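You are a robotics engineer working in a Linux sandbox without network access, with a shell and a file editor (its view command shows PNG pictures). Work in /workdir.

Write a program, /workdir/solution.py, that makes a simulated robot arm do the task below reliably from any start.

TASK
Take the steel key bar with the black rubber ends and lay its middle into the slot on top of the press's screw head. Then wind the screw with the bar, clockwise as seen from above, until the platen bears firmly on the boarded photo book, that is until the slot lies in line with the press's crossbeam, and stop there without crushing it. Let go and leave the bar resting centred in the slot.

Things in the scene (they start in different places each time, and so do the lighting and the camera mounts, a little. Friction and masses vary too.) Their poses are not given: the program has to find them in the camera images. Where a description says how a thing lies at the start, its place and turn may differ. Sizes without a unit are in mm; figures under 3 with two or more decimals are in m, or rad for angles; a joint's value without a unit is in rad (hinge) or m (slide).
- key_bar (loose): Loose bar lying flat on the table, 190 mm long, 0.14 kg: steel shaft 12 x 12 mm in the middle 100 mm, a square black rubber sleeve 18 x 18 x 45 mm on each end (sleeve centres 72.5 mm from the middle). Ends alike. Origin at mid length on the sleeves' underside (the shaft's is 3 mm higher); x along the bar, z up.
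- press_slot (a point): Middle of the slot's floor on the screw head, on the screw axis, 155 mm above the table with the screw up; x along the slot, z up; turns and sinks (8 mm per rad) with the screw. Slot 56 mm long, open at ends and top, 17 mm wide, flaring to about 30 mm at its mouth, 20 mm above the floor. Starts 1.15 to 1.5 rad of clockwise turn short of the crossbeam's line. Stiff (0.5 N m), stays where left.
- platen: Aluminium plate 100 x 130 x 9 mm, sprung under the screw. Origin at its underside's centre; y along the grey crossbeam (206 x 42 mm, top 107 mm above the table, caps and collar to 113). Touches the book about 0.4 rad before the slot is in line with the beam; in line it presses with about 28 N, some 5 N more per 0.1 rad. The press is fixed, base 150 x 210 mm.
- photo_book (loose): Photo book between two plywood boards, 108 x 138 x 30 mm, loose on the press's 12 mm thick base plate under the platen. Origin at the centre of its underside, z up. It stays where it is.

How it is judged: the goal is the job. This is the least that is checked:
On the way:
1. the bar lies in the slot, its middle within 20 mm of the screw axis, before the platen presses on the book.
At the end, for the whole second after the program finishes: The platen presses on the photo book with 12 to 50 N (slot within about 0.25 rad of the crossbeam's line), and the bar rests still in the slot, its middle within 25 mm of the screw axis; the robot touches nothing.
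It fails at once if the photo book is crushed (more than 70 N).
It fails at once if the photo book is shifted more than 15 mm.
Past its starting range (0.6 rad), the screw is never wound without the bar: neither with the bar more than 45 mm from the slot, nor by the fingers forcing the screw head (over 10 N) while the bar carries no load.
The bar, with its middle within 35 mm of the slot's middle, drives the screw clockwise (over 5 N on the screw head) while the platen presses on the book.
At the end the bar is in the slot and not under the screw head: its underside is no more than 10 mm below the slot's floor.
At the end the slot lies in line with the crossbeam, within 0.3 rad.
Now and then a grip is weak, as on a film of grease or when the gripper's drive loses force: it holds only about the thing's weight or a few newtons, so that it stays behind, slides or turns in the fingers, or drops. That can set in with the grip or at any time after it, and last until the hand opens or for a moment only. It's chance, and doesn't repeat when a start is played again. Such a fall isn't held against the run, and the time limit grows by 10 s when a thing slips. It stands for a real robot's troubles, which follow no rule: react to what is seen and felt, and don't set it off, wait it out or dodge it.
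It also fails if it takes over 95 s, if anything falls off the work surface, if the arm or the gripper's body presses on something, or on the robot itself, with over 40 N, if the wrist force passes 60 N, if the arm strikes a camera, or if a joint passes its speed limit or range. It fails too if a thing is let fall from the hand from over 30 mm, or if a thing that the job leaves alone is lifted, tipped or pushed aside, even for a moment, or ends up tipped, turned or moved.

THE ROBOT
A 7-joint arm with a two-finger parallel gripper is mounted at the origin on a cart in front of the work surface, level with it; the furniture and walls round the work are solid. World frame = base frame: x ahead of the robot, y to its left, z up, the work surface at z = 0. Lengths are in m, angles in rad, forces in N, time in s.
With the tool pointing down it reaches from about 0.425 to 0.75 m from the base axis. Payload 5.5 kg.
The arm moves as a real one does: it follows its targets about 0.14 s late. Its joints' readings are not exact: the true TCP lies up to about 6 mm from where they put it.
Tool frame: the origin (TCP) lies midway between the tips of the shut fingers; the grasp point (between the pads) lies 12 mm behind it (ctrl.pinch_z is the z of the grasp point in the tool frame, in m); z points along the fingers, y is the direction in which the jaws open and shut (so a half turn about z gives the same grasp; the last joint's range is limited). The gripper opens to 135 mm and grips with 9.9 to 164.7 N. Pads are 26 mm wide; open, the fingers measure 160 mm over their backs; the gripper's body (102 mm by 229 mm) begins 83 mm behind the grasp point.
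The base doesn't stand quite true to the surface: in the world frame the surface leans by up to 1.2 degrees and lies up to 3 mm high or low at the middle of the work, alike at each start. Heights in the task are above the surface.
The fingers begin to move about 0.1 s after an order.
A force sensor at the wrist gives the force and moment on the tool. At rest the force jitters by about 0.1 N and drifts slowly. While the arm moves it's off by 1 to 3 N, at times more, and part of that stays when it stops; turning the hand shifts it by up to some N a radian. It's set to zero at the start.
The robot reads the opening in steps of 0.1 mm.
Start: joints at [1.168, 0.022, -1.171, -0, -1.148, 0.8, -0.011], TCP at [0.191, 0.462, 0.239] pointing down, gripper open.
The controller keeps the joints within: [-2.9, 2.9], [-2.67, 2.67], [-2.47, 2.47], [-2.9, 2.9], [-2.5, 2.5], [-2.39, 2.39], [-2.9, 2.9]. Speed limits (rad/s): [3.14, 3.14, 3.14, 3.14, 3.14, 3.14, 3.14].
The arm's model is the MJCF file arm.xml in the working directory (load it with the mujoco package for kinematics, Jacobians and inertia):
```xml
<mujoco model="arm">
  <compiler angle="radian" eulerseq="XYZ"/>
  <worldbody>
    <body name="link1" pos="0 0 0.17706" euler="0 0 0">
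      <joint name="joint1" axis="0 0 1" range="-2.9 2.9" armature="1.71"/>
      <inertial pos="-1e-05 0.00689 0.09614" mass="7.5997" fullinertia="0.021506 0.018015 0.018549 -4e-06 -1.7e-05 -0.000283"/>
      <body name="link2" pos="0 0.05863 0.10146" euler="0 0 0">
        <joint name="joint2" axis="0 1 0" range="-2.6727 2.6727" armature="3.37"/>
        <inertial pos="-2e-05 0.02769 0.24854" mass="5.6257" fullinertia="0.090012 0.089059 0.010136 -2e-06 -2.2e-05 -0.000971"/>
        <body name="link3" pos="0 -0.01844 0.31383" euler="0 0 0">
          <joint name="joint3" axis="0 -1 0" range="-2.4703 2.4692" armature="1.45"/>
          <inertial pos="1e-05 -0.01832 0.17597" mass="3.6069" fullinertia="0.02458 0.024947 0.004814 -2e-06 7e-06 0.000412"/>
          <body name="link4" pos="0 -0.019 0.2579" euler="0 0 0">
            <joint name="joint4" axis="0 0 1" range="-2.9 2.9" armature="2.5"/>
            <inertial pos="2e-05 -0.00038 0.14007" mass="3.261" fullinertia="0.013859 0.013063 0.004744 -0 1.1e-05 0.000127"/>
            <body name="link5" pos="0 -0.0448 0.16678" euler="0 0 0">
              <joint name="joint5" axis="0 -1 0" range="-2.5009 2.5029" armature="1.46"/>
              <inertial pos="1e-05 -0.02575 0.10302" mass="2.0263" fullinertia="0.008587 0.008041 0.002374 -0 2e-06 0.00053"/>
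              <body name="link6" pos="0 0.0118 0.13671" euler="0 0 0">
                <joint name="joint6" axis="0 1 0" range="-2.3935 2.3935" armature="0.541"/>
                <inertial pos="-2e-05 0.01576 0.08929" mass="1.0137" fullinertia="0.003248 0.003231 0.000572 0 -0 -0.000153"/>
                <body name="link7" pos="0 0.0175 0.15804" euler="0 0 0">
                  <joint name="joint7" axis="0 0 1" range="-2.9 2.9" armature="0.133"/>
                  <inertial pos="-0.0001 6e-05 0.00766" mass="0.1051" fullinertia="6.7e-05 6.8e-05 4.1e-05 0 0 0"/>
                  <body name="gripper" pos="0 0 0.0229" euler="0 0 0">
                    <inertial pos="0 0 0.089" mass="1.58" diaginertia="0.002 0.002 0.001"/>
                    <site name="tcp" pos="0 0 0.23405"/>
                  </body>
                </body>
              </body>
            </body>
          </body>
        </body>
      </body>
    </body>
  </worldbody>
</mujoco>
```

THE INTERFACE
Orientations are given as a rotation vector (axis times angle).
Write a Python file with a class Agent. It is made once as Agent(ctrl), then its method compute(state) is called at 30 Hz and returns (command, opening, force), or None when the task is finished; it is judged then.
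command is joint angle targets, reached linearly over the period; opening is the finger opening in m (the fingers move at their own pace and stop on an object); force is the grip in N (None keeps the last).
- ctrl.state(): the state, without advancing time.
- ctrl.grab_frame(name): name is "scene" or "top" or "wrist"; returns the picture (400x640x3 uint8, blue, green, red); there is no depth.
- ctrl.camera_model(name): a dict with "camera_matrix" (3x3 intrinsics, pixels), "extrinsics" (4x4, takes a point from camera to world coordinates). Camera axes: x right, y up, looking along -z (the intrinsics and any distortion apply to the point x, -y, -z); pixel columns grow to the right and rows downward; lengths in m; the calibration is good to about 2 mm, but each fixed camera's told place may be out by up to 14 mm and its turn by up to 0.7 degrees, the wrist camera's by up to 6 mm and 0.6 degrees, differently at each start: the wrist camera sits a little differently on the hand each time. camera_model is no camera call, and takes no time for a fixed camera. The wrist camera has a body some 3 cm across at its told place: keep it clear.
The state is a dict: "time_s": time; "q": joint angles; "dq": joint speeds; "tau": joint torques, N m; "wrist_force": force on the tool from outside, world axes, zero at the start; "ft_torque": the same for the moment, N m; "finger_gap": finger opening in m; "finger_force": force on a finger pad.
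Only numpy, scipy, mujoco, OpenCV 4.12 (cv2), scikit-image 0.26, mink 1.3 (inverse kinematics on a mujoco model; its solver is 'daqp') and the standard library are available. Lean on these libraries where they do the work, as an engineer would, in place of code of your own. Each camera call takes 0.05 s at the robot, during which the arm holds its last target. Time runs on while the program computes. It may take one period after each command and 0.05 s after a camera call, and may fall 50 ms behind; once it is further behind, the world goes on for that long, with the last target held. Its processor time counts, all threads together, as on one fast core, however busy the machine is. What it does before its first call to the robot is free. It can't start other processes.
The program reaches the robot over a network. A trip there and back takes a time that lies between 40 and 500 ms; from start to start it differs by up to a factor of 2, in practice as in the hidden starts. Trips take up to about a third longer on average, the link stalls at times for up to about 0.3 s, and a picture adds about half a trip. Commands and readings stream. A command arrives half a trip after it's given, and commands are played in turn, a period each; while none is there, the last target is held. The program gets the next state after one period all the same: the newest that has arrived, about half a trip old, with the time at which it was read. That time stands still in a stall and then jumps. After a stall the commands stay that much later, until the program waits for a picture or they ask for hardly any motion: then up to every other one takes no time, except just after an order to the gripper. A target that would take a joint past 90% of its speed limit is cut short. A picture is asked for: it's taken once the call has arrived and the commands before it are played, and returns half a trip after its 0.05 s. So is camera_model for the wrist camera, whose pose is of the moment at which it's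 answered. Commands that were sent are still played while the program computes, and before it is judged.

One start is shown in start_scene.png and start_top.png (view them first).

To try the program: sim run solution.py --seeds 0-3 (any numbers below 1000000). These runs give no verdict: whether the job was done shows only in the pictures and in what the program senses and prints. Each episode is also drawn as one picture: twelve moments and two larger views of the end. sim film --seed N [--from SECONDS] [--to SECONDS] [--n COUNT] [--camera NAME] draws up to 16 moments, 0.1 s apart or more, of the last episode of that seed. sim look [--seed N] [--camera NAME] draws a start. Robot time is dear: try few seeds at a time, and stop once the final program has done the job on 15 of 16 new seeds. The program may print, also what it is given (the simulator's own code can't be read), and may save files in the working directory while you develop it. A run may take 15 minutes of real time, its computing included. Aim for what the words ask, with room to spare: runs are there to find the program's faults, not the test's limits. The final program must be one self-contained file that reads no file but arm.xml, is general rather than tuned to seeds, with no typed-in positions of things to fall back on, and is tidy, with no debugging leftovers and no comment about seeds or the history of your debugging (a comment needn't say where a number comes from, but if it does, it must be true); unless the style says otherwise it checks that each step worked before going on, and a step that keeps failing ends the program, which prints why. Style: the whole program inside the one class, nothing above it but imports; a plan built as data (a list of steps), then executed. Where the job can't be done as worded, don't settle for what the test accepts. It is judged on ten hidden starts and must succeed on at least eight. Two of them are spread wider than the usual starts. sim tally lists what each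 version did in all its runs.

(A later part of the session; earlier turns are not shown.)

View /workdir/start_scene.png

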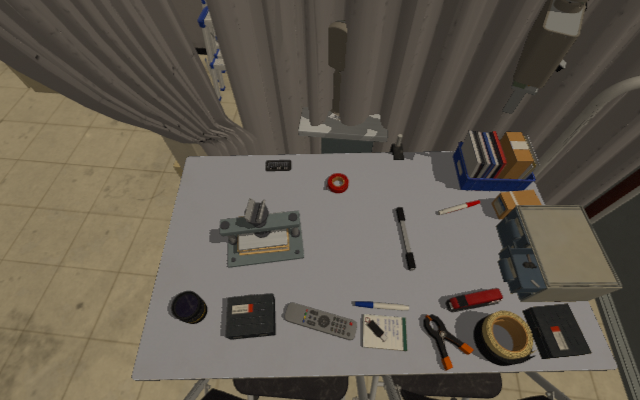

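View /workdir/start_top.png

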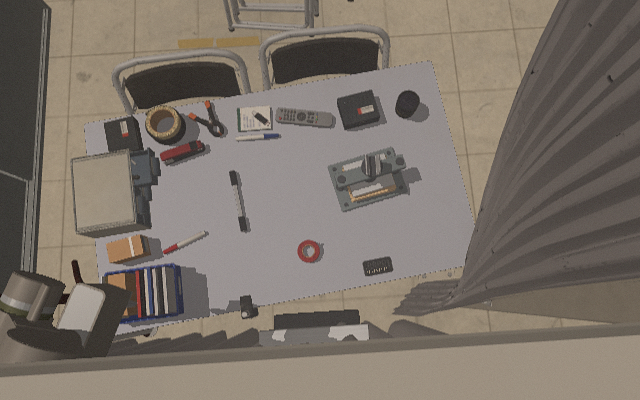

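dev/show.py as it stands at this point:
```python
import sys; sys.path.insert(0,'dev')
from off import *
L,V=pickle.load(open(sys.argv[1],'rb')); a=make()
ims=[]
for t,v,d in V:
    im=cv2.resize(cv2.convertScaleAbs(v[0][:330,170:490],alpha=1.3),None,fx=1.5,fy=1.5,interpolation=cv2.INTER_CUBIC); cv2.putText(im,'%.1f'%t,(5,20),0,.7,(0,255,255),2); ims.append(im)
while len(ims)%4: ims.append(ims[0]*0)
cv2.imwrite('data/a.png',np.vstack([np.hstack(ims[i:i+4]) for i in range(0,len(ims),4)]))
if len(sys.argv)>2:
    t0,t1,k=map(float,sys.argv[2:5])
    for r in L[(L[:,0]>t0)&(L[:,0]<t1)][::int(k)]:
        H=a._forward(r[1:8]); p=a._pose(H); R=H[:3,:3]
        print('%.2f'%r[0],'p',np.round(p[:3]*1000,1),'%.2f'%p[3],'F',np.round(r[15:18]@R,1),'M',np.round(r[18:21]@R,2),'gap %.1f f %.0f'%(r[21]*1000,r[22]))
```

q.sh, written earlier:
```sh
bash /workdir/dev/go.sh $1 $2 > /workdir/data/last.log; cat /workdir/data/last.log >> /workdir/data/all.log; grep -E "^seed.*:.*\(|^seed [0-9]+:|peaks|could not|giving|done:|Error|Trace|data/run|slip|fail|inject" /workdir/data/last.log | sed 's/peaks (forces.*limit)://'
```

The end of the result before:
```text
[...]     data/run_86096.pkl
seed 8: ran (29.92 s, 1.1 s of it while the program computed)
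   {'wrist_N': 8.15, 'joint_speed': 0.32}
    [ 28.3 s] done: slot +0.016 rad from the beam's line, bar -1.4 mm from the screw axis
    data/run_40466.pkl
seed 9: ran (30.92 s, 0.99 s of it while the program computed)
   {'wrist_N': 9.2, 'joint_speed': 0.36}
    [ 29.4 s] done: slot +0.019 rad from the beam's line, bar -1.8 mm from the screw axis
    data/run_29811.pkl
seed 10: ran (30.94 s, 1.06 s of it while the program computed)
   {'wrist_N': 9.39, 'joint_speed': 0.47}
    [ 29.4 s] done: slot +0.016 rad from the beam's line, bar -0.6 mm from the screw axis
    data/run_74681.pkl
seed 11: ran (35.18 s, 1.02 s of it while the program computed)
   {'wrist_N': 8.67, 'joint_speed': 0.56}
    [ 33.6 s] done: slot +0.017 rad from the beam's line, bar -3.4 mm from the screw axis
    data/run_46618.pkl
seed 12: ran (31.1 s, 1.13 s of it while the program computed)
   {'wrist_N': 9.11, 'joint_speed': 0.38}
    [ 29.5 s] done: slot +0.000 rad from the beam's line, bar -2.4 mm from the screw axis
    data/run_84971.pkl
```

```bash
cd /workdir; cat > dev/mkinj.py <<'E'
import sys
mode,delay=sys.argv[1],float(sys.argv[2])
open('/workdir/dev/inj.py','w').write(f'''

_B2=Agent
class Agent(_B2):
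    k=None; on=True
    def _close(s):
        yield from super()._close()
        if s.k is None: s.k=0
    def compute(s,st):
        r=super().compute(st)
        if r is None or s.k is None or not s.on: return r
        s.k+=1
        if s.k<{delay}*30: return r
        if s.opening>0.01: s.on=False; return r
        if not hasattr(s,'said'): s.said=s.k; s._say('inject {mode} at %s'%s.hand)
        mode='{mode}'
        if mode=='weak': return r[0],r[1],1.0
        if mode=='gap': return r[0],0.01795,1.0
        if mode=='drop': return (r[0],0.024,r[2]) if s.k<s.said+12 else r
''')
E
python dev/mkinj.py gap 2.0; bash dev/q.sh 13 dev/inj.py; cat data/last.log | sed -n '10,60p'
```

```text
seed 13: ran (45.69 s, 0.97 s of it while the program computed)
   {'wrist_N': 12.19, 'joint_speed': 0.53}
    [ 14.0 s] inject gap at [0.6387 0.0478 0.24   2.1664 0.0008 0.0003]
    [ 15.9 s] could not lay the bar in the slot: the bar is not where it should be
    [ 44.1 s] done: slot +0.027 rad from the beam's line, bar -2.2 mm from the screw axis
    data/run_64769.pkl
       fit n=87 1.00 [ 0.5676 -0.1785 -0.0024  1.4501  0.0093 -0.0001]
       slot 1.453
       fit n=89 1.00 [ 0.5676 -0.1784 -0.0024  1.4503  0.0092  0.0002]
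    [  5.7 s] grip the bar
       fit n=28 0.95 [ 0.0966  0.0143  0.1958 -0.0008 -0.0035 -0.0024]
       search 0.83 [0.606 0.134 0.009 2.072]
       fit n=24 1.00 [ 0.6062  0.1337  0.0058  2.0842  0.0008 -0.0007]
    [ 11.3 s] lift the bar
       fit n=10 1.00 [ 0.6061  0.1329  0.0288  2.0892  0.0079 -0.001 ]
       held [ 0.0673  0.0003  0.0033  0.0049  0.0064 -0.0006] droop 0.006
    [ 12.7 s] lay the bar in the slot
    [ 14.0 s] inject gap at [0.6387 0.0478 0.24   2.1664 0.0008 0.0003]
       fit n=10 0.40 [ 0.5688 -0.1767  0.2451  2.9065  0.0078  0.0083]
    [ 15.9 s] could not lay the bar in the slot: the bar is not where it should be
    [ 22.7 s] grip the bar
       search 0.84 [0.604  0.1394 0.009  2.0891]
       fit n=24 1.00 [ 0.6042  0.1388  0.006   2.0847  0.0022 -0.0008]
    [ 27.0 s] lift the bar
       fit n=10 1.00 [ 0.6035  0.1394  0.0291  2.0884 -0.0004 -0.0013]
       held [ 0.0688  0.0002  0.0033  0.0037 -0.0032 -0.0006] droop -0.003
    [ 28.4 s] lay the bar in the slot
       fit n=9 1.00 [ 0.5678 -0.1766  0.2432  2.9007 -0.0021  0.0075]
       held [ 0.0687  0.0003  0.0032  0.0006 -0.003  -0.0008] droop -0.003
       fit n=79 0.99 [ 0.5669 -0.1809 -0.0026  1.4493  0.0116  0.0003]
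    [ 34.0 s] check its seat
       search 0.73 [ 0.5692 -0.179   0.158   2.9025]
       fit n=17 1.00 [ 0.5673 -0.1785  0.1593  2.9066  0.0028  0.0005]
       fit n=75 1.00 [ 0.5671 -0.1788 -0.0024  1.4516  0.0114 -0.0001]
       slot 1.465
    [ 35.1 s] seat [-0.0003  0.0015  0.0009 -0.01    0.0014 -0.0108]
    [ 35.1 s] centre the bar
    [ 35.1 s] wind the screw
       search 0.68 [ 0.5672 -0.1791  0.1464  1.4216]
       fit n=18 1.00 [ 0.5678 -0.1777  0.1473  1.4052  0.0277 -0.0006]
       fit n=60 0.98 [ 0.5683 -0.1774 -0.002   1.4537  0.0104 -0.003 ]
       slot 0.026
    [ 42.4 s] seat [-0.0019  0.0001  0.0001 -0.0739  0.0175  0.0028]
    [ 42.4 s] leave the bar centred
    [ 42.4 s] withdraw
       search 0.71 [ 0.568  -0.1798  0.1472  1.4192]
       fit n=21 1.00 [ 0.5678 -0.1786  0.1475  1.4045  0.0237 -0.0003]
       fit n=64 1.00 [ 0.5684 -0.178  -0.0019  1.4512  0.0103 -0.003 ]
       slot 0.027
    [ 44.1 s] seat [-0.0022  0.0001  0.0001 -0.074   0.0135  0.0031]
    [ 44.1 s] done: slot +0.027 rad from the beam's line, bar -2.2 mm from the screw axis
    data/run_64769.pkl
seed 13 drawn, picture: /workdir/pics/film_16_13.png
1 run
```

```bash
cd /workdir; sim film --seed 13 --from 13.5 --to 23 --n 16; python dev/show.py data/run_64769.pkl 13 23 5
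```

View /workdir/data/a.png

```text
picture: /workdir/pics/part_0_13.png
13.02 p [639.4  74.5  25.8] 2.08 F [-0.2 -1.  -1.4] M [-0.01  0.06  0.02] gap 17.3 f 60
13.18 p [639.4  74.5  25.8] 2.08 F [-0.3 -1.  -1.5] M [-0.    0.06  0.03] gap 17.3 f 60
13.37 p [639.   74.4  32.3] 2.08 F [ 0.6 -0.9 -2. ] M [0.01 0.06 0.04] gap 17.3 f 60
13.53 p [639.4  74.5  59. ] 2.08 F [-0.8 -0.6 -3.9] M [-0.02  0.07  0.03] gap 17.3 f 60
13.70 p [640.   74.5 103.8] 2.08 F [ 0.  -1.8 -0.4] M [-0.01  0.05  0.02] gap 17.3 f 60
13.87 p [640.3  74.6 156.2] 2.08 F [-0.3 -0.9  2.3] M [-0.04  0.07  0.02] gap 17.3 f 60
14.03 p [637.6  74.3 200. ] 2.08 F [-0.9 -0.3 -0.5] M [0.06 0.03 0.04] gap 17.3 f 60
14.20 p [637.4  74.3 236.6] 2.08 F [ 1.  -1.4 -0.8] M [-0.01  0.04  0.02] gap 17.3 f 60
14.37 p [638.1  72.  243.3] 2.09 F [ 0.5 -2.9 -1.3] M [-0.09 -0.09  0.03] gap 17.3 f 60
14.53 p [639.8  51.6 242.9] 2.16 F [ 1.2 -2.2 -3.3] M [-0.09 -0.12  0.02] gap 17.9 f 10
14.70 p [639.8   9.1 241.4] 2.29 F [ 1.7 -1.8 -1.7] M [-0.04 -0.24  0.05] gap 18.0 f 1
14.87 p [637.7 -47.2 241.2] 2.46 F [ 0.2 -0.2 -2.8] M [0.02 0.1  0.03] gap 18.0 f 2
15.03 p [ 635.  -105.2  242.1] 2.64 F [-2.2  0.2 -1.9] M [0.04 0.06 0.02] gap 18.0 f 1
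15.20 p [ 633.5 -154.7  242.1] 2.79 F [ 0.2  3.2 -3.7] M [0.09 0.05 0.04] gap 18.0 f 1
16.01 p [ 633.1 -192.4  240.1] 2.90 F [-0.4 -0.9 -1.5] M [-0.02 -0.04  0.02] gap 17.9 f 1
16.17 p [ 633.2 -192.5  240. ] 2.90 F [-0.7 -0.6 -1.6] M [-0.04 -0.06  0.02] gap 17.9 f 1
16.34 p [ 633.2 -192.7  240. ] 2.90 F [-0.5 -0.8 -1.6] M [-0.04 -0.04  0.02] gap 17.9 f 1
16.50 p [ 633.  -193.1  240. ] 2.90 F [-0.6 -0.8 -1.4] M [-0.01 -0.06  0.01] gap 17.9 f 1
16.64 p [ 633.  -193.2  240. ] 2.90 F [-0.7 -0.8 -1.4] M [-0.03 -0.04  0.03] gap 17.9 f 1
16.84 p [ 633.1 -193.   240. ] 2.89 F [ 0.1  0.9 -1.4] M [ 0.18 -0.04  0.03] gap 17.9 f 1
16.98 p [ 629.3 -178.6  238.8] 2.86 F [-2.1  1.1 -1.5] M [0.17 0.03 0.  ] gap 18.0 f 1
17.17 p [ 621.7 -133.5  238.9] 2.77 F [-1.4  1.  -1.7] M [0.08 0.07 0.01] gap 18.0 f 1
17.32 p [611.8 -75.9 239.2] 2.65 F [-3.  -1.9 -0.3] M [0.04 0.04 0.03] gap 18.0 f 1
17.49 p [599.5  -4.7 239.5] 2.51 F [-1.1  0.4 -1.4] M [-0.02 -0.03  0.02] gap 18.0 f 1
17.68 p [585.6  75.1 239.7] 2.35 F [ 0.6 -0.9 -2. ] M [-0.07 -0.09  0.02] gap 17.9 f 1
17.82 p [574.7 133.  239.7] 2.24 F [ 1.8  1.9 -1.2] M [-0.1  -0.17  0.02] gap 17.9 f 1
18.01 p [563.5 184.9 239.9] 2.14 F [ 1.7 -1.2 -0.4] M [-0.03 -0.25  0.02] gap 17.9 f 1
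18.18 p [560.5 208.6 240. ] 2.09 F [-0.2 -1.2 -0.6] M [-0.05 -0.22  0.03] gap 17.9 f 1
18.33 p [557.6 215.  235.9] 2.08 F [ 1.8 -0.7  1.1] M [ 0.14 -0.1   0.02] gap 17.9 f 1
18.49 p [559.6 218.4 208.7] 2.08 F [-1.3 -0.9 -2.3] M [-0.03 -0.06  0.03] gap 17.9 f 1
18.68 p [559.6 218.5 178.1] 2.08 F [-2.  -1.2 -3.5] M [-0.04 -0.02  0.02] gap 17.9 f 1
18.84 p [558.7 219.3 170.4] 2.08 F [-0.2 -0.8  2.3] M [ 0.01 -0.04  0.02] gap 18.0 f 1
18.99 p [558.5 219.7 170.4] 2.08 F [-0.3 -0.9  2.3] M [ 0.04 -0.01  0.03] gap 18.0 f 1
19.18 p [560.  216.2 170.3] 2.09 F [ 0.9 -0.7  0.8] M [ 0.01 -0.08  0.03] gap 18.0 f 1
19.33 p [562.8 208.6 170.3] 2.09 F [ 0.1 -0.9  0.2] M [-0.03 -0.1   0.02] gap 18.0 f 1
19.51 p [566.4 198.1 168.6] 2.08 F [-0.4 -0.3  4.7] M [-0.03  0.09  0.02] gap 18.0 f 2
19.68 p [573.7 187.9 165.7] 2.08 F [-1.3 -0.7  2.5] M [-0.05  0.08  0.03] gap 18.0 f 1
19.84 p [580.5 176.  161.9] 2.08 F [-0.1 -0.7  2.4] M [-0.02  0.13  0.03] gap 18.0 f 1
19.99 p [588.1 164.8 157.3] 2.08 F [-1.2 -2.4  4.1] M [0.06 0.29 0.03] gap 18.0 f 3
20.17 p [596.7 151.4 150.8] 2.08 F [-1.   1.6  3.8] M [0.19 0.19 0.04] gap 18.0 f 4
20.33 p [605.6 138.8 143.6] 2.08 F [-0.3  0.6  0.6] M [ 0.28 -0.09  0.08] gap 18.0 f 7
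20.49 p [613.6 126.4 133.1] 2.08 F [-7.6 -1.4  8.6] M [0.3  1.41 0.11] gap 18.2 f 9
20.66 p [620.7 114.1 120.3] 2.08 F [-8.1 -0.8  7.9] M [0.26 1.77 0.12] gap 18.2 f 9
20.83 p [625.1 103.3 103.8] 2.08 F [-0.1 -0.1  1.5] M [0.13 0.3  0.1 ] gap 18.0 f 5
21.01 p [628.9  94.3  86.4] 2.08 F [-1.6 -0.8 -0.5] M [0.09 0.18 0.05] gap 18.0 f 3
21.16 p [632.1  88.1  72.2] 2.08 F [-1.2 -1.3 -0.6] M [0.02 0.16 0.04] gap 18.0 f 1
21.32 p [634.7  83.8  57.8] 2.08 F [-0.8 -1.8 -1. ] M [0.01 0.12 0.03] gap 18.0 f 1
21.51 p [637.   79.6  41.8] 2.08 F [-1.7 -0.4 -1.6] M [0.01 0.1  0.04] gap 18.0 f 1
21.51 p [637.   79.6  41.8] 2.08 F [-1.7 -0.4 -1.6] M [0.01 0.1  0.04] gap 18.0 f 1
21.83 p [638.8  76.3  20. ] 2.08 F [-1.  -1.7 -1.5] M [0.   0.09 0.05] gap 18.0 f 1
21.99 p [638.9  75.9  16.8] 2.08 F [-0.6 -1.2 -0.5] M [0.   0.03 0.04] gap 18.0 f 1
22.17 p [639.3  75.8  13.6] 2.08 F [-1.5 -1.4 -1.1] M [0.03 0.07 0.07] gap 18.0 f 1
22.33 p [639.2  75.5   7.7] 2.08 F [-1.  -1.2 -0.8] M [0.01 0.08 0.03] gap 18.0 f 1
22.51 p [639.3  75.5   4.3] 2.08 F [ 0.1 -0.2  4. ] M [ 0.25 -0.04  0.04] gap 18.0 f 2
22.66 p [639.3  75.5   3.2] 2.08 F [-0.1  0.2  3.8] M [ 0.28 -0.07  0.02] gap 18.0 f 2
22.84 p [639.4  75.5   2.6] 2.08 F [-0.2 -1.3 -0. ] M [-0.01 -0.05  0.04] gap 30.5 f 0
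22.98 p [639.3  75.5   2.5] 2.08 F [-0.1 -1.3  0.1] M [-0.01 -0.04  0.03] gap 41.5 f 0
```

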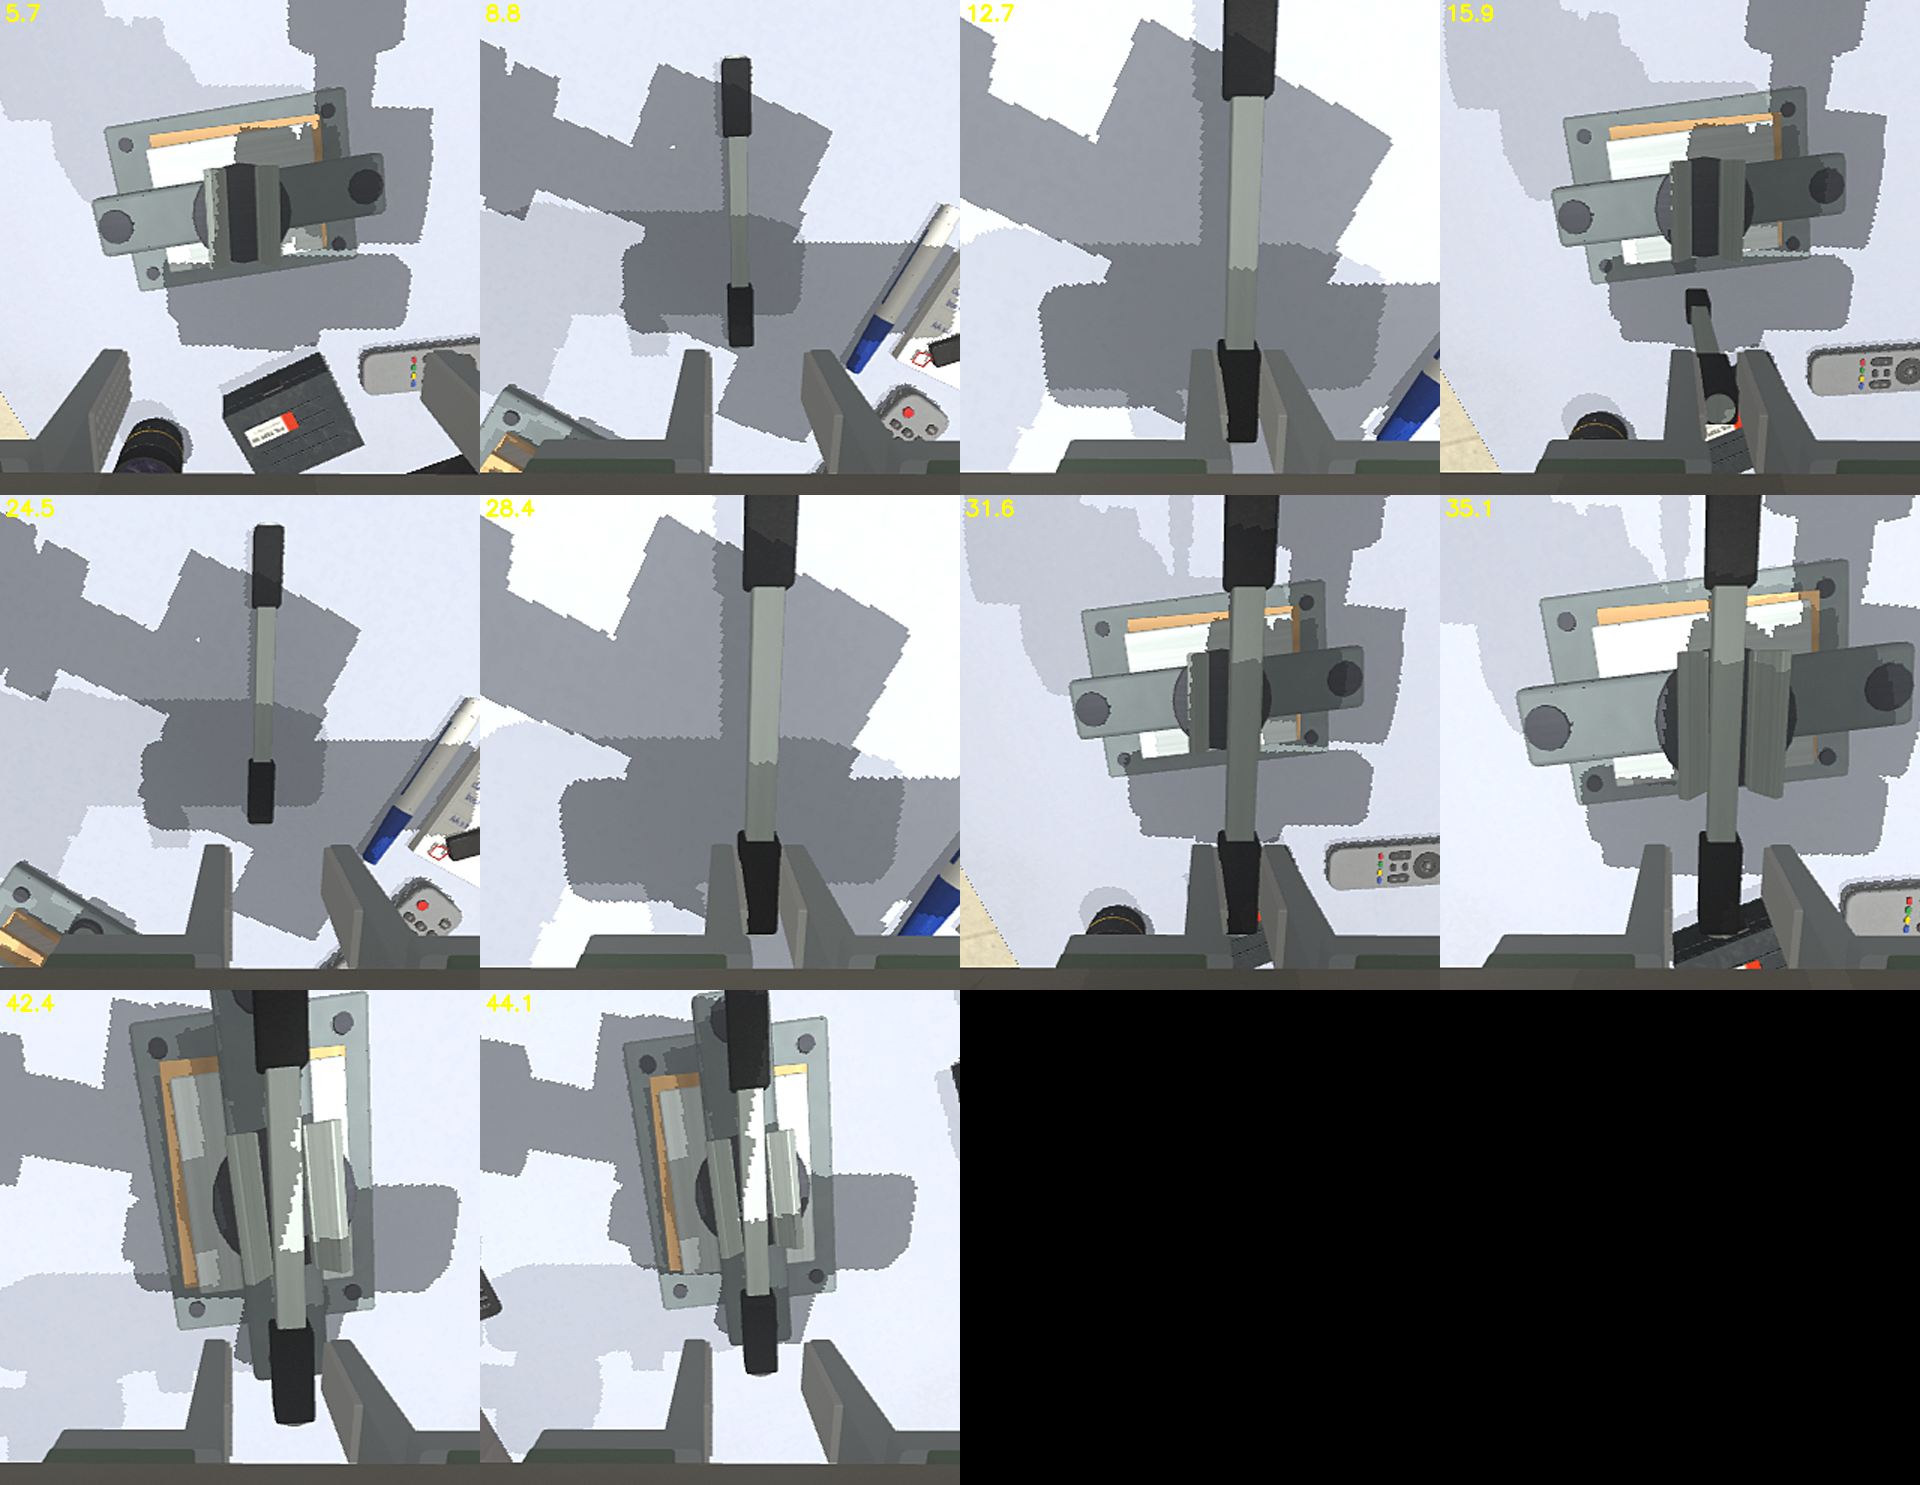

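```bash
cd /workdir; for x in "2.0 14" "2.45 15" "3.3 16" "4.0 17"; do set -- $x; python dev/mkinj.py drop $1; bash dev/q.sh $2 dev/inj.py; done; python - <<'E'
import cv2,glob,numpy as np
ims=[cv2.imread(glob.glob(f'/workdir/pics/film_*_{s}.png')[-1])[675:] for s in (14,15,16,17)]
cv2.imwrite('/workdir/data/a.png',np.vstack(ims))
E
```

View /workdir/data/a.png

```text
seed 14: ran (48.95 s, 1.2 s of it while the program computed)
   {'wrist_N': 8.8, 'joint_speed': 0.37}
    [ 15.2 s] inject drop at [ 0.557   0.1736  0.24    2.7352 -0.0038  0.0009]
    [ 17.6 s] could not lay the bar in the slot: the bar has dropped
    [ 47.3 s] done: slot +0.029 rad from the beam's line, bar -2.3 mm from the screw axis
    data/run_84835.pkl
seed 15: ran (49.43 s, 1.16 s of it while the program computed)
   {'wrist_N': 8.79, 'joint_speed': 0.33}
    [ 15.8 s] inject drop at [ 0.6395 -0.0075  0.24    3.0774 -0.0056  0.0121]
    [ 17.7 s] could not lay the bar in the slot: the bar has dropped
    [ 47.8 s] done: slot +0.008 rad from the beam's line, bar -1.5 mm from the screw axis
    data/run_47575.pkl
seed 16: ran (54.13 s, 1.47 s of it while the program computed)
   {'wrist_N': 3.2, 'joint_speed': 0.41}
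    [ 16.5 s] inject drop at [ 0.6265 -0.1959  0.24    2.9339  0.0095  0.0114]
    [ 21.0 s] could not check its seat: the bar is not seated in the slot
    [ 30.2 s] could not grip the bar: the bar is not where it should be
    [ 37.6 s] could not grip the bar: the bar is not where it should be
    [ 45.1 s] could not grip the bar: the bar is not where it should be
    [ 52.6 s] could not grip the bar: the bar is not where it should be
    [ 52.6 s] giving up: 'grip the bar' failed 4 times
    data/run_7062.pkl
seed 17: ran (68.34 s, 1.4 s of it while the program computed)
   {'wrist_N': 4.83, 'joint_speed': 0.41}
    [ 18.6 s] inject drop at [ 0.5531 -0.2775  0.2111  2.9745 -0.0057  0.011 ]
    [ 22.0 s] could not check its seat: the bar is not where it should be
    [ 33.0 s] could not grip the bar: the bar is not where it should be
    [ 44.2 s] could not grip the bar: the bar is not where it should be
    [ 55.5 s] could not grip the bar: the bar is not where it should be
    [ 66.8 s] could not grip the bar: the bar is not where it should be
    [ 66.8 s] giving up: 'grip the bar' failed 4 times
    data/run_45304.pkl
```

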